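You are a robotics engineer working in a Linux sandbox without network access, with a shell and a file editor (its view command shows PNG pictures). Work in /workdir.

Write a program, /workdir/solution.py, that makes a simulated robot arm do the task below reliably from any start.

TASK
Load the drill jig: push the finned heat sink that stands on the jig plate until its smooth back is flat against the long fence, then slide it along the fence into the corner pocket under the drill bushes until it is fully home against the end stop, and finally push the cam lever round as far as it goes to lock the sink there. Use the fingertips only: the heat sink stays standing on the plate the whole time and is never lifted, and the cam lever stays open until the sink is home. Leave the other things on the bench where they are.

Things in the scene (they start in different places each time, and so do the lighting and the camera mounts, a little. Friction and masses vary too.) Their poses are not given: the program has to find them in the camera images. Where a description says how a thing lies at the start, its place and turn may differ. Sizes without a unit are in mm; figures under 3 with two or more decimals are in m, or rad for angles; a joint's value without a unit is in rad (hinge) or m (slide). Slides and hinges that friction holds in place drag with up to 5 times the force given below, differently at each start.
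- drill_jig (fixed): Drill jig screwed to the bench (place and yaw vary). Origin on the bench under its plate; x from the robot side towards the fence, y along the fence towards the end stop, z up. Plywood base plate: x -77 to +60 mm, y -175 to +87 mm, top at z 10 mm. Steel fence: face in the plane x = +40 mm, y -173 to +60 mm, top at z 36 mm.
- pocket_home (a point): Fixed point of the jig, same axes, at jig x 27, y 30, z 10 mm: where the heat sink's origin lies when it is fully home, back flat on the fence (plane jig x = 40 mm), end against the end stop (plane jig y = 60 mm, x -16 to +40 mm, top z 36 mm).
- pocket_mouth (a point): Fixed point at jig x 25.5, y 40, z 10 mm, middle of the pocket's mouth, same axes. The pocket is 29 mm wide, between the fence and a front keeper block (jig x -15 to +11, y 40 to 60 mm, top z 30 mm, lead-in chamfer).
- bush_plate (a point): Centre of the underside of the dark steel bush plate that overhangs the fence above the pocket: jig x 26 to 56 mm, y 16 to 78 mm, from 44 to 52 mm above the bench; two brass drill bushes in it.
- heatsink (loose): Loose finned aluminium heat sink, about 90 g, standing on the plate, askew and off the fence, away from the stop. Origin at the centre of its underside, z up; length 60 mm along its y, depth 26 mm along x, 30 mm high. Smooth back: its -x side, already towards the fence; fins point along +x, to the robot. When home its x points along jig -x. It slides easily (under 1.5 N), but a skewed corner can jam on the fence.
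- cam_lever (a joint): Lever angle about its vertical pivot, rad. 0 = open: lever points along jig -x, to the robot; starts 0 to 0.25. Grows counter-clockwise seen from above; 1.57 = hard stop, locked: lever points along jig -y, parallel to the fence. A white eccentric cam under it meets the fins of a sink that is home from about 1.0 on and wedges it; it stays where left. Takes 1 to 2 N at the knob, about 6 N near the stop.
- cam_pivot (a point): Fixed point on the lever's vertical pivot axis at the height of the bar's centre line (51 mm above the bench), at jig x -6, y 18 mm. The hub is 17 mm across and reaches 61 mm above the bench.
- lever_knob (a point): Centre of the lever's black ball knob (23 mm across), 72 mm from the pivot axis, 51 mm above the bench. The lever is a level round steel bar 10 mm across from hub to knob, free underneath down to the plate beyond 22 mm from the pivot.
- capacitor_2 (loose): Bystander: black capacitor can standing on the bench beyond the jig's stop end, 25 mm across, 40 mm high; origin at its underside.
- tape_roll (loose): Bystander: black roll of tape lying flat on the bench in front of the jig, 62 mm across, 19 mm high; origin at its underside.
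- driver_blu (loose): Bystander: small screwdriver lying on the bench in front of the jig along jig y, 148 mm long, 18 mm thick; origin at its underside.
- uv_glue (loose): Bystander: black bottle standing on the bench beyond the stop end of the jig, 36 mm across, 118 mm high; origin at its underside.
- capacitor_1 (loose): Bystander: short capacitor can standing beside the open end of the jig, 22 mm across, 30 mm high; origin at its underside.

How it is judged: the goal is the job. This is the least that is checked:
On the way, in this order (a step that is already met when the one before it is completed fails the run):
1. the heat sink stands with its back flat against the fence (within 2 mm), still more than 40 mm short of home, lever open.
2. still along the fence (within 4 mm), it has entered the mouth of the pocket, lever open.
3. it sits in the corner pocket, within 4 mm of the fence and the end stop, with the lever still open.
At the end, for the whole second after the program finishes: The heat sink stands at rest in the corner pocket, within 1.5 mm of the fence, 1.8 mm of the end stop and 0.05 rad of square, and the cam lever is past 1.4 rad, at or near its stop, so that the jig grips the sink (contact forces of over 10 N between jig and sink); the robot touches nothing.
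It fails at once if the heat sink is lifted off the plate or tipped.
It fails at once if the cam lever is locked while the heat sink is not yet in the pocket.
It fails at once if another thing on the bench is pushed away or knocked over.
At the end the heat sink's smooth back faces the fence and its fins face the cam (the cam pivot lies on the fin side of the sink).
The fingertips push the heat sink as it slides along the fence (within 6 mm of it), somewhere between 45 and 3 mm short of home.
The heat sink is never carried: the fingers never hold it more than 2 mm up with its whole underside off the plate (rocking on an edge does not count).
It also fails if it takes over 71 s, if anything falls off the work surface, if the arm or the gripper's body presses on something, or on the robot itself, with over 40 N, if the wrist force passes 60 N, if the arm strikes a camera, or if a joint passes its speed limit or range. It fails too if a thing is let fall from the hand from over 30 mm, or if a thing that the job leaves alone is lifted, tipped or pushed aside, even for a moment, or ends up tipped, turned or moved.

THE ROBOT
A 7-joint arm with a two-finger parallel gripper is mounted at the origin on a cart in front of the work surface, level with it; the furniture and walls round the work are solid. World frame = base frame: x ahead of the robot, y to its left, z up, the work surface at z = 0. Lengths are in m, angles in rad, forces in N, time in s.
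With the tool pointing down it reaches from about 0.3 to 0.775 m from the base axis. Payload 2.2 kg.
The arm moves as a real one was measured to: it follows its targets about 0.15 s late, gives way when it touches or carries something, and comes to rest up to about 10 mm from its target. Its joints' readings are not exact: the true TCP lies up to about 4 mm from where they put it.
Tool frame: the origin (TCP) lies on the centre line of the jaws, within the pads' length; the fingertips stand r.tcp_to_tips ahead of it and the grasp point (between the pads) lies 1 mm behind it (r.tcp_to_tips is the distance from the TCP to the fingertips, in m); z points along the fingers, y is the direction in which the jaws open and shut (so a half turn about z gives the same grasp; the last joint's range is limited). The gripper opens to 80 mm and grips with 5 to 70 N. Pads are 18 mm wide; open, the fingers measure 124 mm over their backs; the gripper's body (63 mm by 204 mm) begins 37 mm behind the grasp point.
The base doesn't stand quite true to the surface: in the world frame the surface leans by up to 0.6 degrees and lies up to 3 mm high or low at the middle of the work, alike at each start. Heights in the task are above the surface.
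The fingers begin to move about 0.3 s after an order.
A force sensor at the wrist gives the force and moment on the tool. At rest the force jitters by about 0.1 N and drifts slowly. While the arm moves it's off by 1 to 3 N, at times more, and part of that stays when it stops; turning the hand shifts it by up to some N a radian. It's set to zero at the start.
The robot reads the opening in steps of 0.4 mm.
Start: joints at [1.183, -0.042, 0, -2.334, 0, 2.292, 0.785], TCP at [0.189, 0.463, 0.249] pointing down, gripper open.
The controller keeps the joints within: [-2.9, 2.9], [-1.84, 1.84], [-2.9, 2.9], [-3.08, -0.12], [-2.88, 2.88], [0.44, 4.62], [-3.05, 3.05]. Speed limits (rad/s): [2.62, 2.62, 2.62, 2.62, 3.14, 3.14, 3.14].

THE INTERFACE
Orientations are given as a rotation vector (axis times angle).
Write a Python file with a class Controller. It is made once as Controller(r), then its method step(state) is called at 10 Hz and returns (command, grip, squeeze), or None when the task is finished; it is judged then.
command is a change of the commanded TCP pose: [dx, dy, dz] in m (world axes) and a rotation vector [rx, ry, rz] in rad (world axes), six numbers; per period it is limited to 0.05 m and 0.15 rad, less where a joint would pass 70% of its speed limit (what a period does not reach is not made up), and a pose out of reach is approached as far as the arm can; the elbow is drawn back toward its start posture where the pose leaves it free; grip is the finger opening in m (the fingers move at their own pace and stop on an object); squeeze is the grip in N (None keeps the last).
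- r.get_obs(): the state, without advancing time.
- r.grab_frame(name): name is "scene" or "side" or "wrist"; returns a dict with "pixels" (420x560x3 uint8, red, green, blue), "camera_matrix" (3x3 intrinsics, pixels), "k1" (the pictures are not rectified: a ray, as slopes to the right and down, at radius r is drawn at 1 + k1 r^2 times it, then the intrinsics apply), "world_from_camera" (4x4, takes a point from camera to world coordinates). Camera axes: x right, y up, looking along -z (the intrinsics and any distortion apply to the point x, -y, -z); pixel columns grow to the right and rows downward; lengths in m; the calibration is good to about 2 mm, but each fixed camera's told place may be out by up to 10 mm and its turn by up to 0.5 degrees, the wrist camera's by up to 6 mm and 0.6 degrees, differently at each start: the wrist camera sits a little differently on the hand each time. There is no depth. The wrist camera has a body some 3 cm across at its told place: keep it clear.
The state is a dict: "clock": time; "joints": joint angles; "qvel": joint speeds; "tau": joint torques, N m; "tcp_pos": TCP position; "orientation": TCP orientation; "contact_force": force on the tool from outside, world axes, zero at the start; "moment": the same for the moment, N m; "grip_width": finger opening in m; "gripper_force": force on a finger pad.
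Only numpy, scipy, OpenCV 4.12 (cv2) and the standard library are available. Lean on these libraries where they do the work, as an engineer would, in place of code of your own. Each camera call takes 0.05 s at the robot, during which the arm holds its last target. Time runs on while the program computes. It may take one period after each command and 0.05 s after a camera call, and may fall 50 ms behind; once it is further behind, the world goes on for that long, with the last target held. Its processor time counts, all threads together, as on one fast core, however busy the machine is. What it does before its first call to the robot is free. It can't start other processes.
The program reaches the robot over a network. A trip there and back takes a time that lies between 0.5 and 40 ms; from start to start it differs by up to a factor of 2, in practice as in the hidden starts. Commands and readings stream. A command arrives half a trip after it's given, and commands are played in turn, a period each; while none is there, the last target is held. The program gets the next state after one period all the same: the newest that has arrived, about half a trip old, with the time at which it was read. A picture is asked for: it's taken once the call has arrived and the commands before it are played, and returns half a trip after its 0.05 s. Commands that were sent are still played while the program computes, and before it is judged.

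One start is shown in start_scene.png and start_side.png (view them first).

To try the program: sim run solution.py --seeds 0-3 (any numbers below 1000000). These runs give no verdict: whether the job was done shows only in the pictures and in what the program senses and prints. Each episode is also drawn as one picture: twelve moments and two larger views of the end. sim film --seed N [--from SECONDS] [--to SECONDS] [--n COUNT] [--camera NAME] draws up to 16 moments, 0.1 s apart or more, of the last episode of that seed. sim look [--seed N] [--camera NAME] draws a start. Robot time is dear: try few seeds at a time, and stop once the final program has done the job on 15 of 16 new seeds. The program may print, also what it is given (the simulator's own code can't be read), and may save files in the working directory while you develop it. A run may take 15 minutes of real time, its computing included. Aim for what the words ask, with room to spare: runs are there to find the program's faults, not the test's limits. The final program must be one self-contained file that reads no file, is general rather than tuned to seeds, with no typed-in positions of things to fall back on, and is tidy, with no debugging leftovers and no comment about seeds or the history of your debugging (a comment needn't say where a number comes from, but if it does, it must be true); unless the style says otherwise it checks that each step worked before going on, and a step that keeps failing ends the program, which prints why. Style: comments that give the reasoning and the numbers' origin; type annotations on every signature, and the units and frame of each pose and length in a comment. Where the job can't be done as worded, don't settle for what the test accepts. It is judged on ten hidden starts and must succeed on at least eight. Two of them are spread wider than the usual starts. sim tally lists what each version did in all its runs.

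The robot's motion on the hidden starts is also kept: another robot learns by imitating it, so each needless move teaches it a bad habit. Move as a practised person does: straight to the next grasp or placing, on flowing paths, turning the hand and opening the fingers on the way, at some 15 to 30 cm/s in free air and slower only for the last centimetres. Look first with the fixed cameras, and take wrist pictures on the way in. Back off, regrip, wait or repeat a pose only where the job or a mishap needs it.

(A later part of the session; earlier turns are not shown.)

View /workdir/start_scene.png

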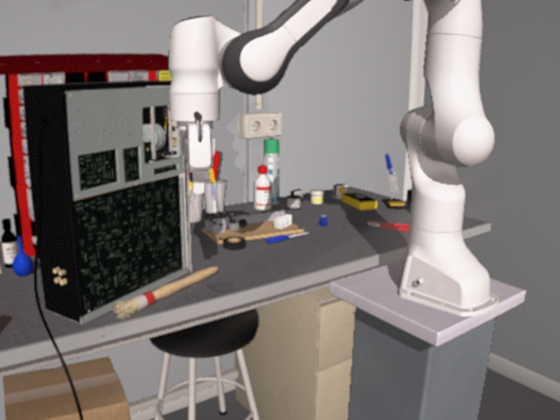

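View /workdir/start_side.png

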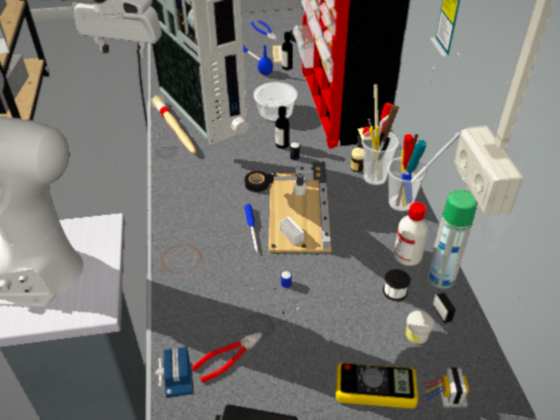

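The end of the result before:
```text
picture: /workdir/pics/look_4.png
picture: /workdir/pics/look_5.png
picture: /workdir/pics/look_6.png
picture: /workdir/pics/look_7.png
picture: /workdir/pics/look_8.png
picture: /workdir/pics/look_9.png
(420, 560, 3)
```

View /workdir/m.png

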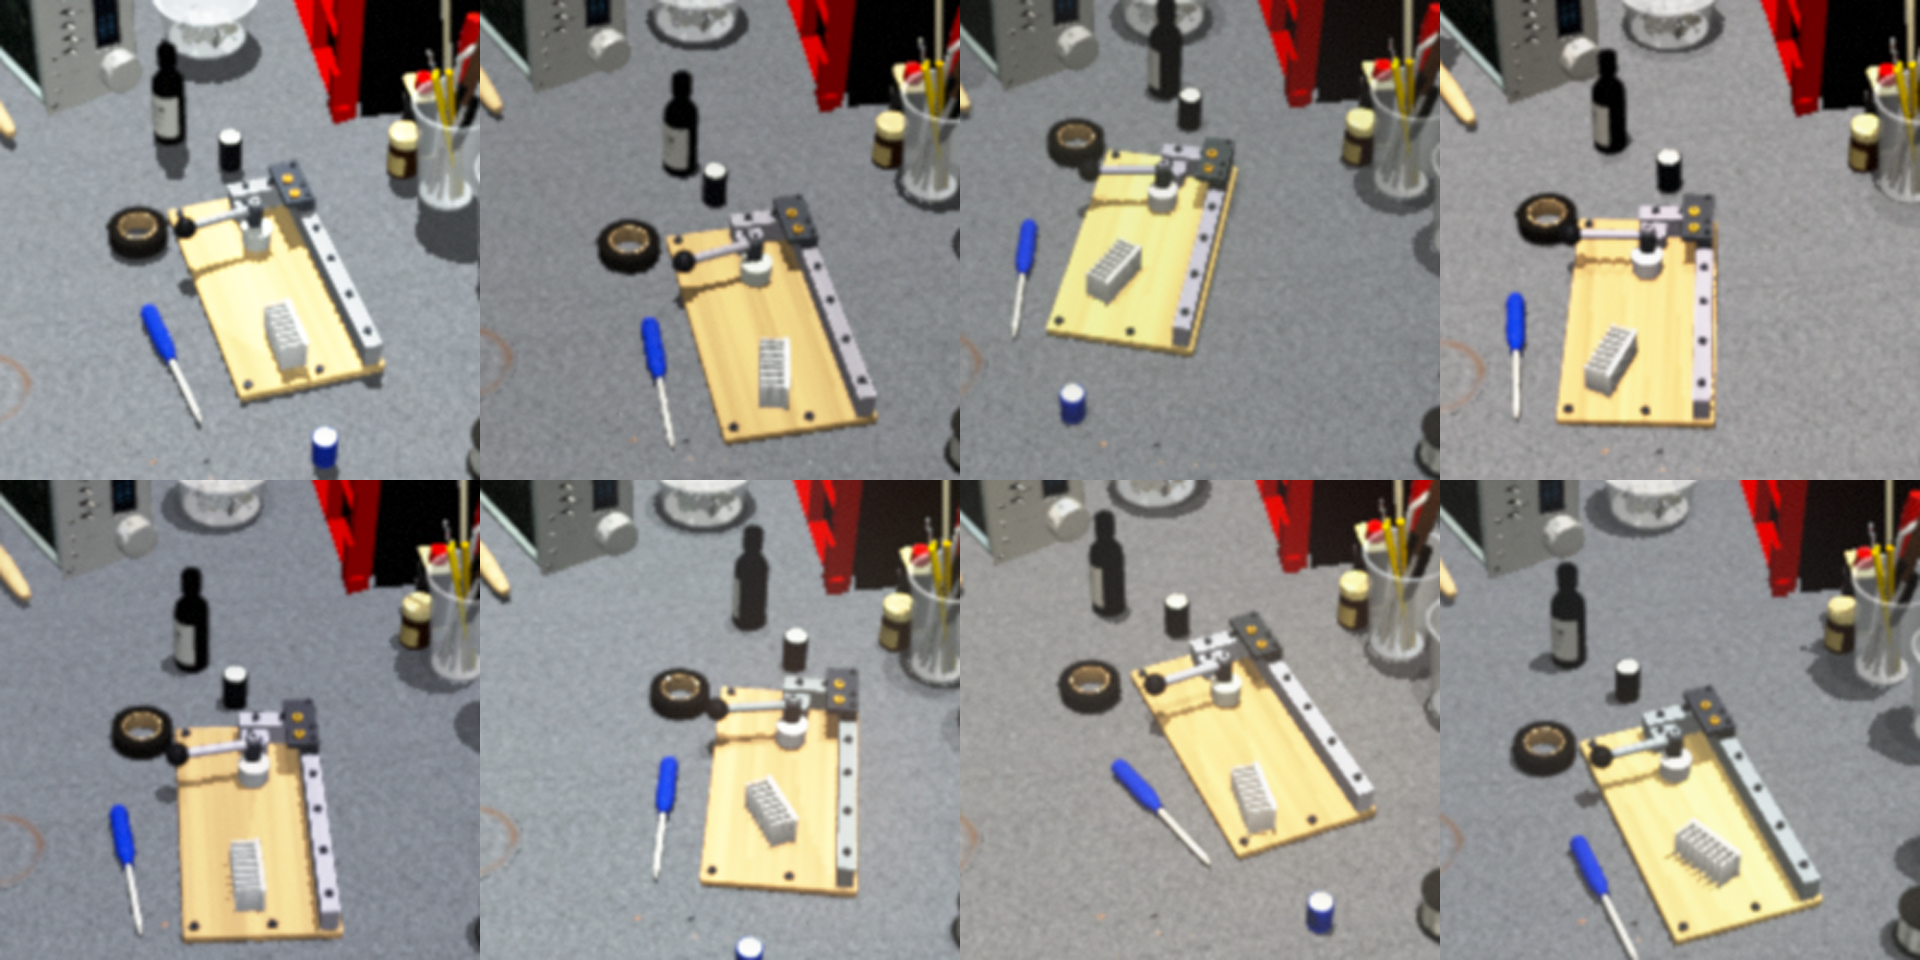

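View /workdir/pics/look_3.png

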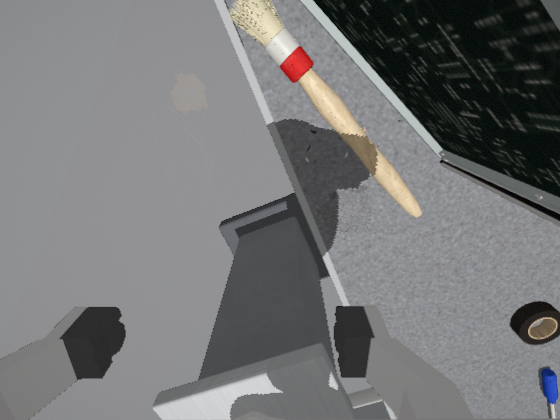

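```bash
cd /workdir; cat > u.py <<'E'
import numpy as np, cv2, pickle
from scipy.spatial.transform import Rotation as Rot
np.set_printoptions(precision=4,suppress=True,linewidth=160)
def proj(f,P,T=None):
    T=f['world_from_camera'] if T is None else T
    c=(np.asarray(P,float)-T[:3,3])@T[:3,:3]
    s=np.stack([c[...,0],-c[...,1]],-1)/-c[...,2:3]
    s=s*(1+f['k1']*(s**2).sum(-1,keepdims=True))
    K=f['camera_matrix']; return s*[K[0,0],K[1,1]]+K[:2,2]
def ray(f,uv):
    K=f['camera_matrix'];d=(np.array(uv,float)-K[:2,2])/K[0,0];s=d.copy()
    for _ in range(10): s=d/(1+f['k1']*(s**2).sum())
    T=f['world_from_camera'];return T[:3,3],T[:3,:3]@np.array([s[0],-s[1],-1])
def onz(f,uv,z):
    o,d=ray(f,uv);return o+d*(z-o[2])/d[2]
def tri(rs):
    A=np.zeros((3,3));b=np.zeros(3)
    for o,d in rs:
        d=d/np.linalg.norm(d);M=np.eye(3)-np.outer(d,d);A+=M;b+=M@o
    return np.linalg.solve(A,b)
E
python3 -c "
from u import *
st,fr=pickle.load(open('d/s0.pkl','rb'))
X,Y=np.meshgrid(np.arange(0.1,1,.001),np.arange(0.8,-0.4,-.001))
P=np.stack([X,Y,0*X],-1);o=[]
for n in ('side','scene'):
  uv=proj(fr[n],P).astype('f4');im=cv2.remap(fr[n]['pixels'][...,::-1],uv,None,cv2.INTER_CUBIC)
  for x in range(0,900,100): cv2.line(im,(x,0),(x,1200),(0,255,0),1);cv2.putText(im,'%.1f'%(.1+x/1000),(x,15),0,.5,(0,255,255))
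  for y in range(0,1200,100): cv2.line(im,(0,y),(900,y),(0,255,0),1);cv2.putText(im,'%.1f'%(.8-y/1000),(0,y),0,.5,(0,255,255))
  o.append(im)
cv2.imwrite('m.png',np.hstack(o))
cv2.imwrite('m2.png',cv2.resize(np.hstack([fr[n]['pixels'][...,::-1] for n in ('side','scene')]),None,fx=1.75,fy=1.75,interpolation=cv2.INTER_CUBIC))
R=Rot.from_rotvec(st['orientation']).as_matrix();T=fr['wrist']['world_from_camera']
print(R.T@T[:3,:3],R.T@(T[:3,3]-st['tcp_pos']))
"
```

View /workdir/m.png

View /workdir/m2.png

```text
[[-0.0009  0.9264  0.3765]
 [ 1.      0.0008  0.0003]
 [-0.0001  0.3765 -0.9264]] [ 0.0829  0.0225 -0.0827]
```

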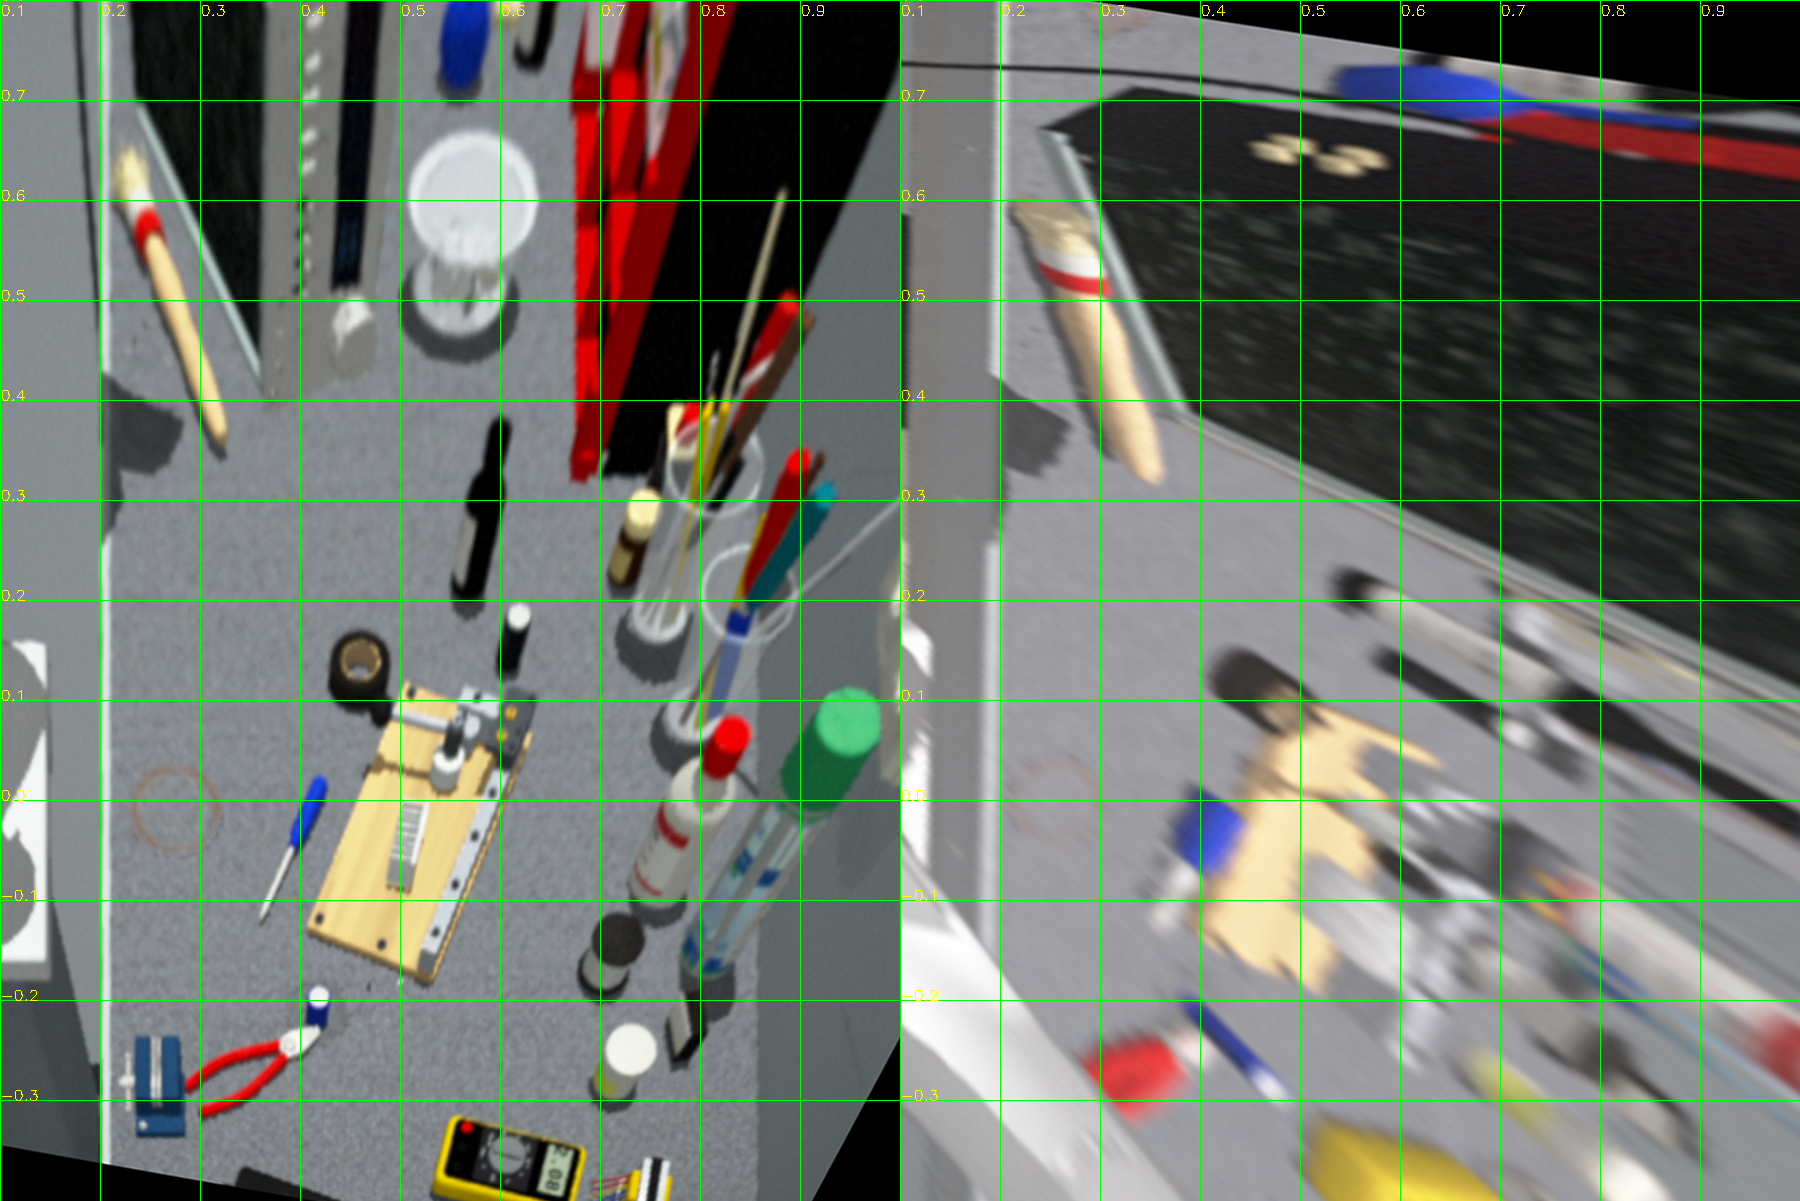

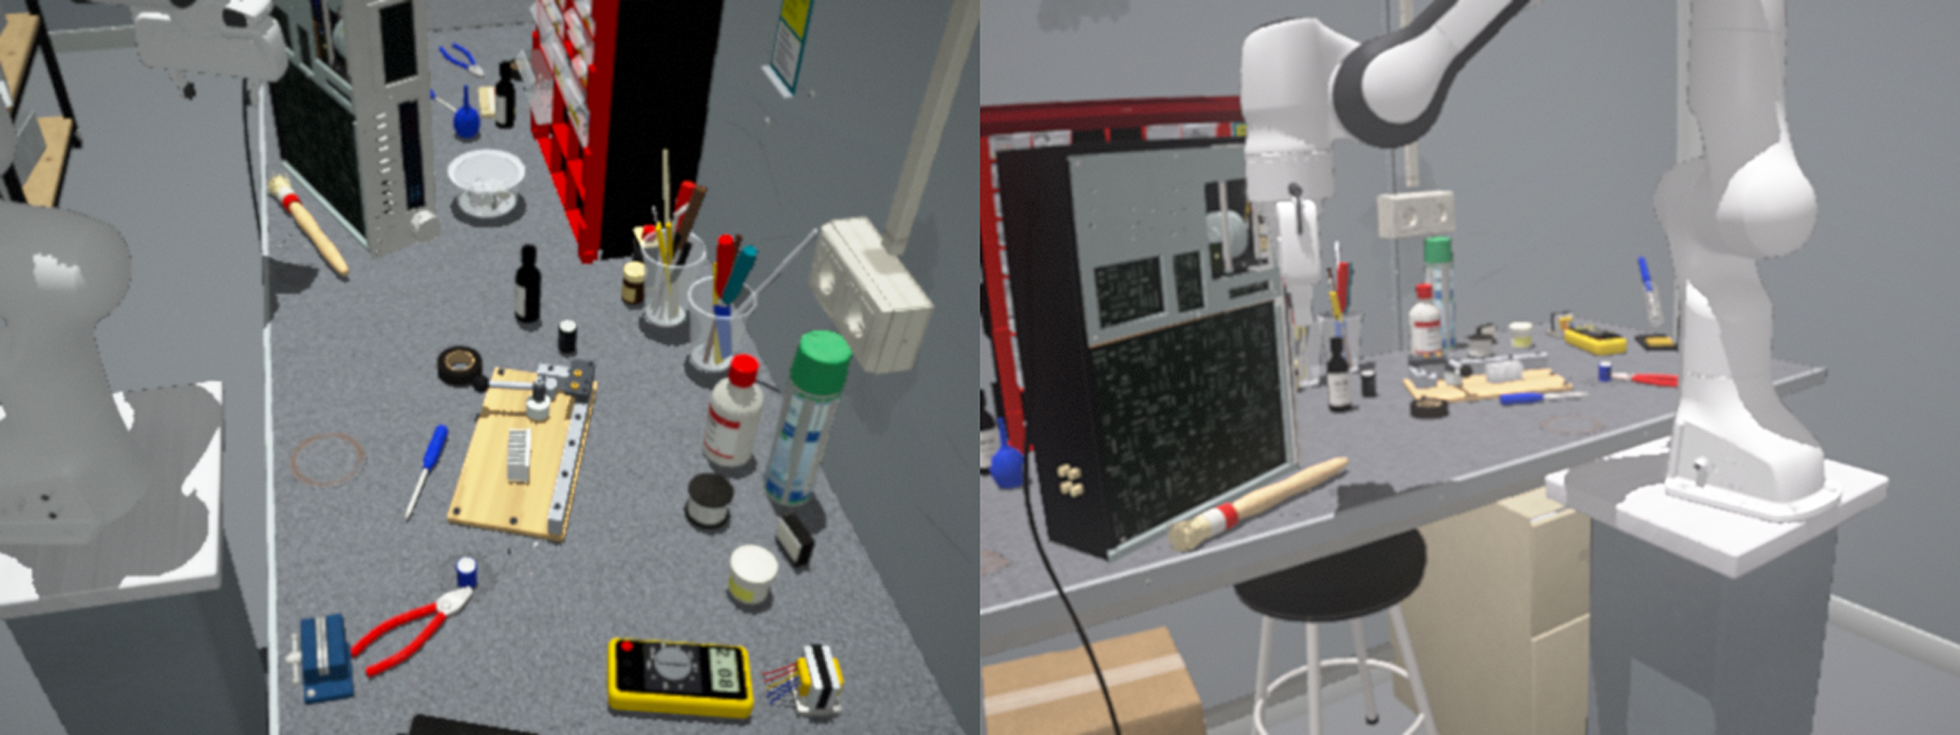

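```bash
cd /workdir; cat > ex.py <<'E'
import numpy as np, pickle, os, cv2
from scipy.spatial.transform import Rotation as Rot
def proj(f,P):
    T=f['world_from_camera']
    c=(np.asarray(P,float)-T[:3,3])@T[:3,:3]
    s=np.stack([c[...,0],-c[...,1]],-1)/-c[...,2:3]
    s=s*(1+f['k1']*(s**2).sum(-1,keepdims=True))
    K=f['camera_matrix']; return s*[K[0,0],K[1,1]]+K[:2,2]
def down(y): return Rot.from_rotvec([0,0,y])*Rot.from_rotvec([np.pi,0,0])
class Controller:
    def __init__(s, r):
        s.r=r; s.g=s.run(); s.log=[]; s.fr=[]; s.grip=.08
    def step(s, st):
        s.st=st
        return next(s.g,None)
    def go(s,p,R,T,c=None):
        p0,R0=s.p,s.R; c=(p0+p)/2 if c is None else c; n=int(T*10); w=(R*R0.inv()).as_rotvec()
        for i in range(1,n+1):
            u=i/n;u=u*u*(3-2*u)
            q=(1-u)**2*p0+2*u*(1-u)*c+u*u*p; Q=Rot.from_rotvec(w*u)*R0
            d=np.r_[q-s.p,(Q*s.R.inv()).as_rotvec()]; s.p,s.R=q,Q
            s.log.append((s.st,q,Q.as_rotvec()))
            yield d,s.grip,20
    def snap(s,n='wrist'):
        f=s.r.grab_frame(n); s.fr.append((n,f,s.r.get_obs())); return f
    def run(s):
        s.p=s.st['tcp_pos'].copy(); s.R=Rot.from_rotvec(s.st['orientation'])
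        f=s.snap('side'); s.snap()
        X,Y=np.meshgrid(np.arange(.3,.72,.002),np.arange(-.25,.22,.002))
        im=cv2.remap(f['pixels'],proj(f,np.stack([X,Y,0*X+.01],-1)).astype('f4'),None,1).astype(int)
        m=((im[...,0]-im[...,2]>40)&(im[...,1]-im[...,2]>25)&(im[...,0]>140)).astype('u1')
        m=cv2.morphologyEx(m,cv2.MORPH_CLOSE,np.ones((5,5)))
        c=max(cv2.findContours(m,0,1)[0],key=cv2.contourArea)
        (cx,cy),(w,h),a=cv2.minAreaRect(c); a=np.radians((a+45)%90-45)
        Rj=Rot.from_rotvec([0,0,a]); o=np.array([.3+cx*.002,-.25+cy*.002,0])-Rj.apply([-.01,-.044,0])
        print(o,a,w*2,h*2)
        J=lambda *p:o+Rj.apply(p)
        s.grip=.03
        yield from s.go(J(-.07,-.08,.16),down(a),3,np.array([.22,.1,.25]))
        s.snap()
        yield from s.go(s.p,s.R,.7); s.snap()
        yield from s.go(J(-.07,-.1,.10),down(a),1);yield from s.go(s.p,s.R,.5); s.snap()
        yield from s.go(J(-.07,-.11,.06),down(a),1);yield from s.go(s.p,s.R,.5); s.snap(); s.snap('side'); s.snap('scene')
        s.grip=0
        yield from s.go(J(-.0,-.0,.10),down(a),1.5);yield from s.go(s.p,s.R,.5); s.snap(); s.snap('side')
        k=len(os.listdir('/workdir/d'))
        pickle.dump((s.log,s.fr,o,a),open(f'/workdir/d/e{k}.pkl','wb'))
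E
sim run ex.py --seeds 0-2; ls d; python3 -c "
from u import *
log,fr,o,a=pickle.load(open('d/e2.pkl','rb'))
w=[f['pixels'][...,::-1] for n,f,s in fr if n=='wrist'][2:]
cv2.imwrite('m.png',cv2.resize(np.vstack([np.hstack(w[:2]),np.hstack(w[2:])]),None,fx=1.7,fy=1.7,interpolation=cv2.INTER_CUBIC))
for st,q,Q in log: print('%.2f'%st['clock'],q,(st['tcp_pos']-q)*1e3,(Rot.from_rotvec(st['orientation'])*Rot.from_rotvec(Q).inv()).as_rotvec(),st['contact_force'].round(1),round(st['grip_width'],4))
print(fr[2][1].keys())
"
```

View /workdir/m.png

```text
seed 0: ran (10.58 s)
  peaks (forces smoothed over 0.04 s; joint_speed as a share of its limit): {'wrist_N': 0.8, 'joint_speed': 0.26}
  printed:
    [ 0.52437142 -0.01329625  0.        ] -0.3614407610361371 233.11700439453125 117.08323669433594
seed 1: ran (10.57 s)
  peaks (forces smoothed over 0.04 s; joint_speed as a share of its limit): {'wrist_N': 0.8, 'joint_speed': 0.27}
  printed:
    [0.52168652 0.11695328 0.        ] 0.4543020923224329 160.7390899658203 283.1950378417969
seed 2: ran (10.6 s)
  peaks (forces smoothed over 0.04 s; joint_speed as a share of its limit): {'wrist_N': 0.81, 'joint_speed': 0.28}
  printed:
    [0.56156131 0.10918365 0.        ] 0.19739556394651794 138.0657501220703 241.61508178710938
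seed 0 drawn, picture: /workdir/pics/film_5_0.png
seed 1 drawn, picture: /workdir/pics/film_5_1.png
seed 2 drawn, picture: /workdir/pics/film_5_2.png
3 run
e2.pkl
e3.pkl
e4.pkl
s0.pkl
s1.pkl
0.00 [0.1888 0.4594 0.2483] [-0.2071  2.3551 -0.0101] [-0.      0.      0.0024] [0. 0. 0.] 0.0805
0.21 [0.1895 0.4526 0.2483] [-0.847   9.1766 -0.0222] [-0.      0.      0.0093] [-0.1  0.  -0.1] 0.0805
0.31 [0.1906 0.4417 0.2483] [-1.972  19.7999 -0.2753] [-0.0006  0.0003  0.0203] [-0.1  0.6  0.3] 0.0805
0.41 [0.1922 0.4272 0.2482] [-3.098  32.183  -1.9444] [-0.0043  0.002   0.0327] [-0.2  0.6  0.7] 0.0805
0.51 [0.1946 0.4097 0.248 ] [-3.5813 43.6673 -4.536 ] [-0.0111  0.0054  0.0429] [-0.3  2.   0.8] 0.0752
0.61 [0.1978 0.3895 0.2477] [-3.9964 53.0293 -5.8303] [-0.0169  0.0092  0.0507] [-0.3  1.7 -1. ] 0.0658
0.71 [0.2019 0.3672 0.247 ] [-5.1365 60.2211 -5.3659] [-0.0204  0.013   0.0564] [ 0.2  0.8 -1.8] 0.0556
0.81 [0.2071 0.3433 0.2461] [-7.358  65.472  -3.9951] [-0.0221  0.0175  0.0602] [0.1 0.2 0.4] 0.0457
0.91 [0.2135 0.3184 0.2448] [-10.2496  69.0101  -2.5495] [-0.023   0.0219  0.0623] [-0.6  1.5 -1.2] 0.0355
1.01 [0.2212 0.2927 0.243 ] [-13.1605  71.0011  -1.2793] [-0.0244  0.0242  0.0645] [-1.  -0.4  1. ] 0.0306
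1.11 [0.2303 0.2669 0.2408] [-16.2142  71.7868  -0.1256] [-0.025   0.0258  0.0678] [-1.7  0.6 -0.7] 0.0302
1.21 [0.2408 0.2413 0.2381] [-19.4519  71.5401   1.116 ] [-0.0241  0.0269  0.0711] [-0.1  0.5 -1.8] 0.0299
1.31 [0.2527 0.2162 0.2349] [-22.9374  70.2979   2.5194] [-0.0219  0.0274  0.074 ] [-1.2  0.5  2. ] 0.0299
1.41 [0.266  0.192  0.2313] [-26.7526  68.0413   4.0772] [-0.019   0.0274  0.0763] [ 0.8  0.4 -0.2] 0.0299
1.51 [0.2806 0.169  0.2271] [-30.9047  64.8126   5.8781] [-0.0162  0.0275  0.0778] [-0.7  0.2  0.5] 0.0299
1.61 [0.2965 0.1474 0.2224] [-35.3755  60.6838   7.9725] [-0.0143  0.0281  0.0787] [-2.   2.8 -1.8] 0.0299
1.71 [0.3134 0.1273 0.2174] [-40.1457  55.7992  10.3342] [-0.0137  0.0302  0.0788] [-1.7 -1.  -1.1] 0.0299
1.81 [0.3311 0.1089 0.212 ] [-44.4255  51.1144  13.1226] [-0.0096  0.0288  0.0781] [-1.   1.3  1.2] 0.0299
1.91 [0.3495 0.0922 0.2063] [-49.0931  46.4983  16.8718] [0.0001 0.022  0.0768] [0.4 0.6 1.6] 0.0299
2.01 [0.3682 0.0773 0.2005] [-54.2452  41.942   19.1002] [0.0113 0.0137 0.0747] [-0.7 -1.  -0.8] 0.0299
2.11 [0.3869 0.0642 0.1946] [-57.7273  37.8041  20.8919] [0.0201 0.0064 0.0715] [-2.   0.3 -0.6] 0.0299
2.21 [0.4053 0.0529 0.1888] [-58.4691  33.2121  22.4451] [ 0.0205 -0.001   0.0697] [ 0.4  1.5 -0.8] 0.0299
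2.31 [0.423  0.0432 0.1831] [-57.343   27.8596  23.0248] [ 0.0121 -0.0069  0.0691] [ 0.7 -0.4  1.4] 0.0299
2.41 [0.4395 0.0352 0.1777] [-55.4061  23.5106  22.5529] [ 0.007  -0.0079  0.0652] [-0.5 -1.6  0.9] 0.0299
2.51 [0.4546 0.0286 0.1728] [-52.2948  19.9293  21.3831] [ 0.0046 -0.0066  0.0592] [-1.   0.9  0.9] 0.0299
2.61 [0.4678 0.0233 0.1685] [-47.9423  16.6371  19.6363] [ 0.0024 -0.0046  0.0518] [-1.   0.1  1.6] 0.0299
2.71 [0.4787 0.0194 0.165 ] [-42.4279  13.3357  17.3442] [ 0.0001 -0.0023  0.0433] [-0.4 -2.2  0.6] 0.0299
2.81 [0.487  0.0166 0.1623] [-35.7802   9.5048  14.5791] [-0.0023 -0.0001  0.0333] [-1.1 -0.6  1.1] 0.0299
2.91 [0.4921 0.0149 0.1606] [-28.133    5.7539  11.5266] [-0.0051  0.0022  0.0225] [-1.  -1.  -0.3] 0.0299
3.01 [0.4939 0.0143 0.16  ] [-19.4472   3.0297   8.1272] [-0.0075  0.0039  0.0114] [-1.6 -0.3 -0.4] 0.0299
3.11 [0.4939 0.0143 0.16  ] [-11.6844   1.2468   4.8005] [-0.0097  0.005   0.002 ] [-0.3 -1.  -0.5] 0.0299
3.27 [0.4939 0.0143 0.16  ] [-5.4628  0.0606  1.3301] [-0.0124  0.0071 -0.0054] [-0.3 -0.2 -0.6] 0.0299
3.38 [0.4939 0.0143 0.16  ] [-4.7987  0.1219  0.9216] [-0.0121  0.0074 -0.0056] [-1.4 -0.1  0. ] 0.0299
3.48 [0.4939 0.0143 0.16  ] [-4.6443  0.3556  0.864 ] [-0.0109  0.0074 -0.0055] [-0.8 -0.2 -0. ] 0.0299
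3.58 [0.4939 0.0143 0.16  ] [-4.5765  0.4772  0.7256] [-0.0096  0.0076 -0.0057] [-0.9 -0.3 -0.1] 0.0299
3.67 [0.4939 0.0143 0.16  ] [-4.5229  0.5561  0.5807] [-0.0083  0.0079 -0.0061] [-1.1 -0.3 -0. ] 0.0299
3.77 [0.4939 0.0143 0.16  ] [-4.4544  0.6621  0.4555] [-0.007   0.0081 -0.0063] [-0.9 -0.1  0. ] 0.0299
3.88 [0.4941 0.0138 0.1583] [-4.6275  1.3076  2.0352] [-0.0057  0.0083 -0.0065] [-1.   0.3 -0.3] 0.0299
4.03 [0.4948 0.0125 0.1538] [-5.2072  2.8215  6.4412] [-0.0039  0.0086 -0.0068] [-1.  -0.3 -0. ] 0.0299
4.13 [0.4958 0.0105 0.147 ] [-6.2376  4.7193 13.0182] [-0.0031  0.0089 -0.0073] [-1.  -0.  -0.2] 0.0299
4.23 [0.497  0.008  0.1389] [-7.7337  6.517  20.2489] [-0.0027  0.0108 -0.0087] [-0.8 -0.5  0.2] 0.0299
4.33 [0.4983 0.0054 0.13  ] [-9.2813  7.3534 25.5324] [-0.0043  0.0136 -0.0102] [-1.2 -0.3  1.2] 0.0299
4.43 [0.4996 0.0027 0.1211] [-10.2991   7.1286  27.5571] [-0.0083  0.015  -0.0096] [-1.  -0.5  1. ] 0.0299
4.53 [0.5008 0.0003 0.113 ] [-11.1332   6.6044  26.4792] [-0.011   0.0159 -0.0092] [-0.3 -0.   0.5] 0.0299
4.63 [ 0.5018 -0.0018  0.1062] [-11.5893   5.8386  23.3303] [-0.0122  0.0164 -0.009 ] [ 0.6 -0.  -0.2] 0.0299
4.73 [ 0.5024 -0.0031  0.1017] [-11.0838   4.6204  18.8687] [-0.0129  0.0166 -0.0087] [-0.6 -0.2  0.6] 0.0299
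4.83 [ 0.5027 -0.0036  0.1   ] [-9.8349  2.8528 12.8309] [-0.0133  0.0167 -0.0084] [-1.  -0.2 -0. ] 0.0299
4.93 [ 0.5027 -0.0036  0.1   ] [-8.4418  1.1061  6.7688] [-0.0135  0.0168 -0.0081] [-1.4 -0.4 -0.3] 0.0299
5.03 [ 0.5027 -0.0036  0.1   ] [-7.3028  0.1449  2.9524] [-0.0136  0.017  -0.0078] [-1.2 -0.6 -0.1] 0.0299
5.13 [ 0.5027 -0.0036  0.1   ] [-6.4269  0.1175  1.7171] [-0.0125  0.0166 -0.0081] [-0.6 -0.1 -0.1] 0.0299
5.23 [ 0.5027 -0.0036  0.1   ] [-5.7914  0.5205  1.931 ] [-0.0105  0.0157 -0.0081] [-0.9  0.4  0.2] 0.0299
5.33 [ 0.5027 -0.0036  0.1   ] [-5.486   0.8084  2.0008] [-0.0088  0.0153 -0.0083] [-1.2  0.  -0.1] 0.0299
5.43 [ 0.5028 -0.0039  0.0989] [-5.615   1.1846  3.0006] [-0.0071  0.0155 -0.0088] [-0.8 -0.3 -0.1] 0.0299
5.60 [ 0.5031 -0.0046  0.0958] [-5.9512  2.0224  5.8676] [-0.0046  0.0158 -0.0097] [-1.2 -0.1  0.1] 0.0299
5.70 [ 0.5036 -0.0056  0.0914] [-6.4535  3.0427 10.2586] [-0.0035  0.0159 -0.0101] [-1.  -0.2 -0.1] 0.0299
5.80 [ 0.5042 -0.0068  0.0859] [-7.0568  4.1178 15.1476] [-0.0024  0.0157 -0.0109] [-0.9 -0.1  0.4] 0.0299
5.90 [ 0.5049 -0.0081  0.08  ] [-7.8302  4.7018 18.6201] [-0.0021  0.0158 -0.0126] [-1.4  0.2  0.2] 0.0299
6.00 [ 0.5055 -0.0094  0.0741] [-8.8392  4.7648 19.7936] [-0.0028  0.0161 -0.0138] [-2.  -1.1  0.7] 0.0299
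6.10 [ 0.5061 -0.0107  0.0686] [-9.5744  4.4913 19.147 ] [-0.004   0.0165 -0.0139] [-1.4  0.1  0.4] 0.0299
6.20 [ 0.5066 -0.0117  0.0642] [-9.5923  4.0089 17.3036] [-0.0053  0.0168 -0.0136] [-1.5  0.5  0.4] 0.0299
6.30 [ 0.5069 -0.0124  0.0611] [-9.1119  3.3119 14.3559] [-0.0062  0.0169 -0.0133] [-0.7 -0.4 -0.6] 0.0299
6.40 [ 0.5071 -0.0126  0.06  ] [-8.3808  2.3761 10.2045] [-0.0067  0.0171 -0.0131] [-1.   0.5  0.3] 0.0299
6.50 [ 0.5071 -0.0126  0.06  ] [-7.6132  1.516   6.0318] [-0.0066  0.0172 -0.0132] [-0.8 -0.7 -0.5] 0.0299
6.60 [ 0.5071 -0.0126  0.06  ] [-6.8958  1.1099  3.4546] [-0.006   0.017  -0.0136] [-0.9 -0.1 -0.6] 0.0299
6.70 [ 0.5071 -0.0126  0.06  ] [-6.3151  1.151   2.6385] [-0.0048  0.0167 -0.0141] [-1.3 -0.7  0. ] 0.0299
6.80 [ 0.5071 -0.0126  0.06  ] [-5.8473  1.4006  2.8217] [-0.0035  0.0159 -0.0143] [-1.2  0.  -0.5] 0.0299
6.90 [ 0.5071 -0.0126  0.06  ] [-5.6566  1.5747  2.8839] [-0.0023  0.0156 -0.0146] [-1.1 -0.2 -0. ] 0.0299
7.00 [ 0.5072 -0.011   0.0605] [-5.8564  0.0215  2.3187] [-0.0012  0.0157 -0.015 ] [-1.  -0.1 -0.1] 0.0299
7.27 [ 0.5078 -0.0063  0.0619] [-6.4026 -4.5193  0.7898] [ 0.0009  0.0158 -0.0159] [-0.9 -0.4  0.1] 0.0299
7.37 [0.5086 0.0009 0.0642] [ -7.0131 -11.0289  -1.3403] [ 0.0015  0.0155 -0.0148] [-1.6 -0.7  0.3] 0.0299
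7.47 [0.5096 0.0101 0.067 ] [ -7.3274 -17.5844  -3.8618] [ 0.0032  0.0143 -0.0104] [-0.7 -1.2  0.8] 0.0299
7.57 [0.5109 0.021  0.0704] [ -7.0892 -23.1906  -6.5066] [ 0.0065  0.0118 -0.0023] [-1.8 -1.1 -0.4] 0.0246
7.67 [0.5122 0.033  0.0741] [ -6.3022 -27.6352  -9.0702] [0.0099 0.0081 0.0028] [-1.4 -2.4 -0.2] 0.0151
7.77 [0.5136 0.0457 0.078 ] [ -5.1691 -30.3953 -11.4354] [0.0114 0.0034 0.0055] [-1.  -1.8  0.9] 0.0053
7.87 [0.5151 0.0586 0.082 ] [ -3.8513 -31.1578 -13.4597] [ 0.012  -0.0024  0.0073] [-2.  -0.3 -0.4] 0.0008
7.97 [0.5165 0.0713 0.0859] [ -2.5602 -30.5407 -14.6183] [ 0.0126 -0.0096  0.0086] [-0.3  0.4  0.2] 0.0004
8.07 [0.5179 0.0834 0.0896] [ -1.6855 -29.1157 -14.7134] [ 0.0134 -0.0158  0.0093] [-2.3  1.7 -0.5] 0.0004
8.17 [0.5191 0.0942 0.093 ] [ -1.388  -26.9074 -13.9027] [ 0.0143 -0.0178  0.0096] [-0.7 -0.7 -0.3] 0.0004
8.27 [0.5202 0.1035 0.0958] [ -1.1061 -23.7615 -12.4282] [ 0.0151 -0.0183  0.0096] [-1.5 -0.1 -0.2] 0.0004
8.37 [0.521  0.1107 0.0981] [ -0.7933 -19.5225 -10.7163] [ 0.0156 -0.0181  0.0093] [-1.7  0.1  0.8] 0.0004
8.47 [0.5215 0.1153 0.0995] [ -0.3491 -14.1558  -8.9174] [ 0.016  -0.0176  0.0089] [-0.6 -0.1 -0.7] 0.0004
8.57 [0.5217 0.117  0.1   ] [ 0.3081 -7.7408 -6.9835] [ 0.016  -0.0169  0.0083] [-1.2  0.3 -0.4] 0.0004
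8.67 [0.5217 0.117  0.1   ] [ 1.0004 -2.0816 -5.2851] [ 0.0158 -0.0162  0.0074] [-1.6  0.5 -0.2] 0.0004
8.77 [0.5217 0.117  0.1   ] [ 1.3918  0.7308 -4.3622] [ 0.0153 -0.0154  0.0064] [-0.7 -0.1  0.1] 0.0004
8.87 [0.5217 0.117  0.1   ] [ 1.4993  1.0724 -4.1266] [ 0.0147 -0.0146  0.0053] [-1.2 -0.6  0.2] 0.0004
8.97 [0.5217 0.117  0.1   ] [ 1.3931  1.0567 -4.1764] [ 0.0146 -0.0141  0.0049] [-1.1 -0.3  0.1] 0.0004
9.07 [0.5217 0.117  0.1   ] [ 1.3689  1.0611 -4.1787] [ 0.0144 -0.014   0.0047] [-1.3  0.  -0.1] 0.0004
dict_keys(['pixels', 'camera_matrix', 'k1', 'world_from_camera'])
```

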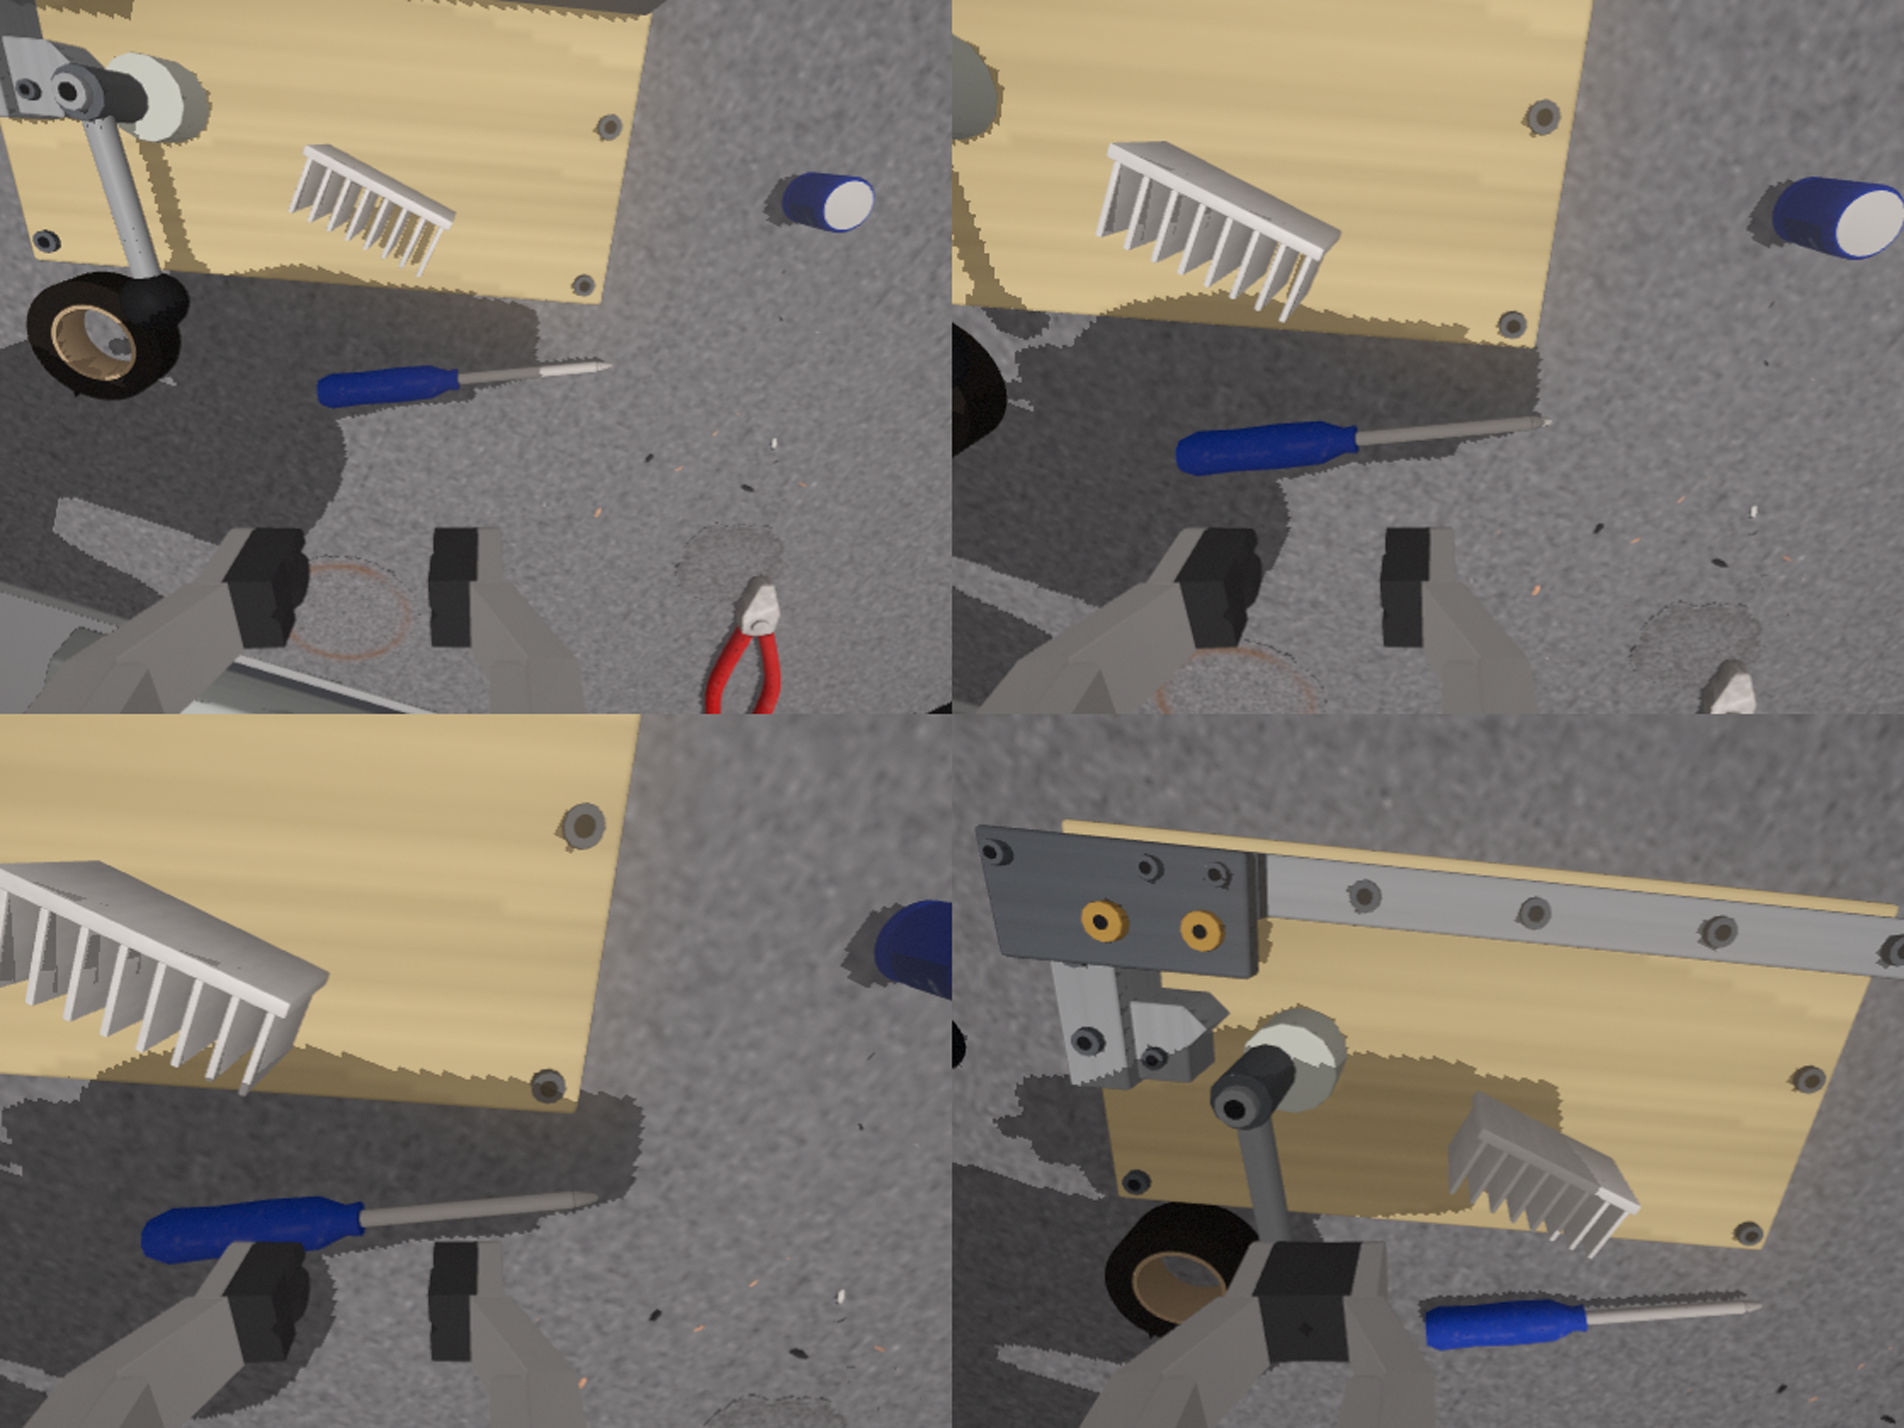

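```bash
cd /workdir; mkdir -p w; for s in $(seq 10 33); do p=$(sim look --seed $s --camera wrist | awk '{print $2}'); cp $p w/$s.png; done; python3 -c "
from u import *
st,fr=pickle.load(open('d/s0.pkl','rb'));f=fr['wrist']
R=Rot.from_rotvec(st['orientation'])
o=[]
for s in range(10,16):
  im=cv2.resize(cv2.imread(f'w/{s}.png')[270:420,20:420],None,fx=2.4,fy=2.4,interpolation=cv2.INTER_CUBIC)
  for sg in(-1,1):
    P=np.array([[9,sg*40,8],[9,sg*48,8],[9,sg*48,-10],[9,sg*40,-10],[-9,sg*40,-10],[-9,sg*40,8]])/1e3
    for u in proj(f,st['tcp_pos']+R.apply(P)): cv2.circle(im,tuple(((u-[20,270]+.5)*2.4).astype(int)),2,(0,0,255),-1)
  o.append(im)
cv2.imwrite('m.png',np.vstack([np.hstack(o[i:i+2]) for i in (0,2,4)]))
log,fr,o,a=pickle.load(open('d/e2.pkl','rb'))
ims=[fr[1][1]['pixels'][290:410,30:150],fr[1][1]['pixels'][290:410,300:420],fr[3][1]['pixels'][290:410,100:220],fr[3][1]['pixels'][290:410,220:340]]
cv2.imwrite('m2.png',cv2.resize(cv2.convertScaleAbs(np.hstack(ims),alpha=2)[...,::-1],None,fx=4,fy=4,interpolation=0))
"
```

View /workdir/m.png

View /workdir/m2.png

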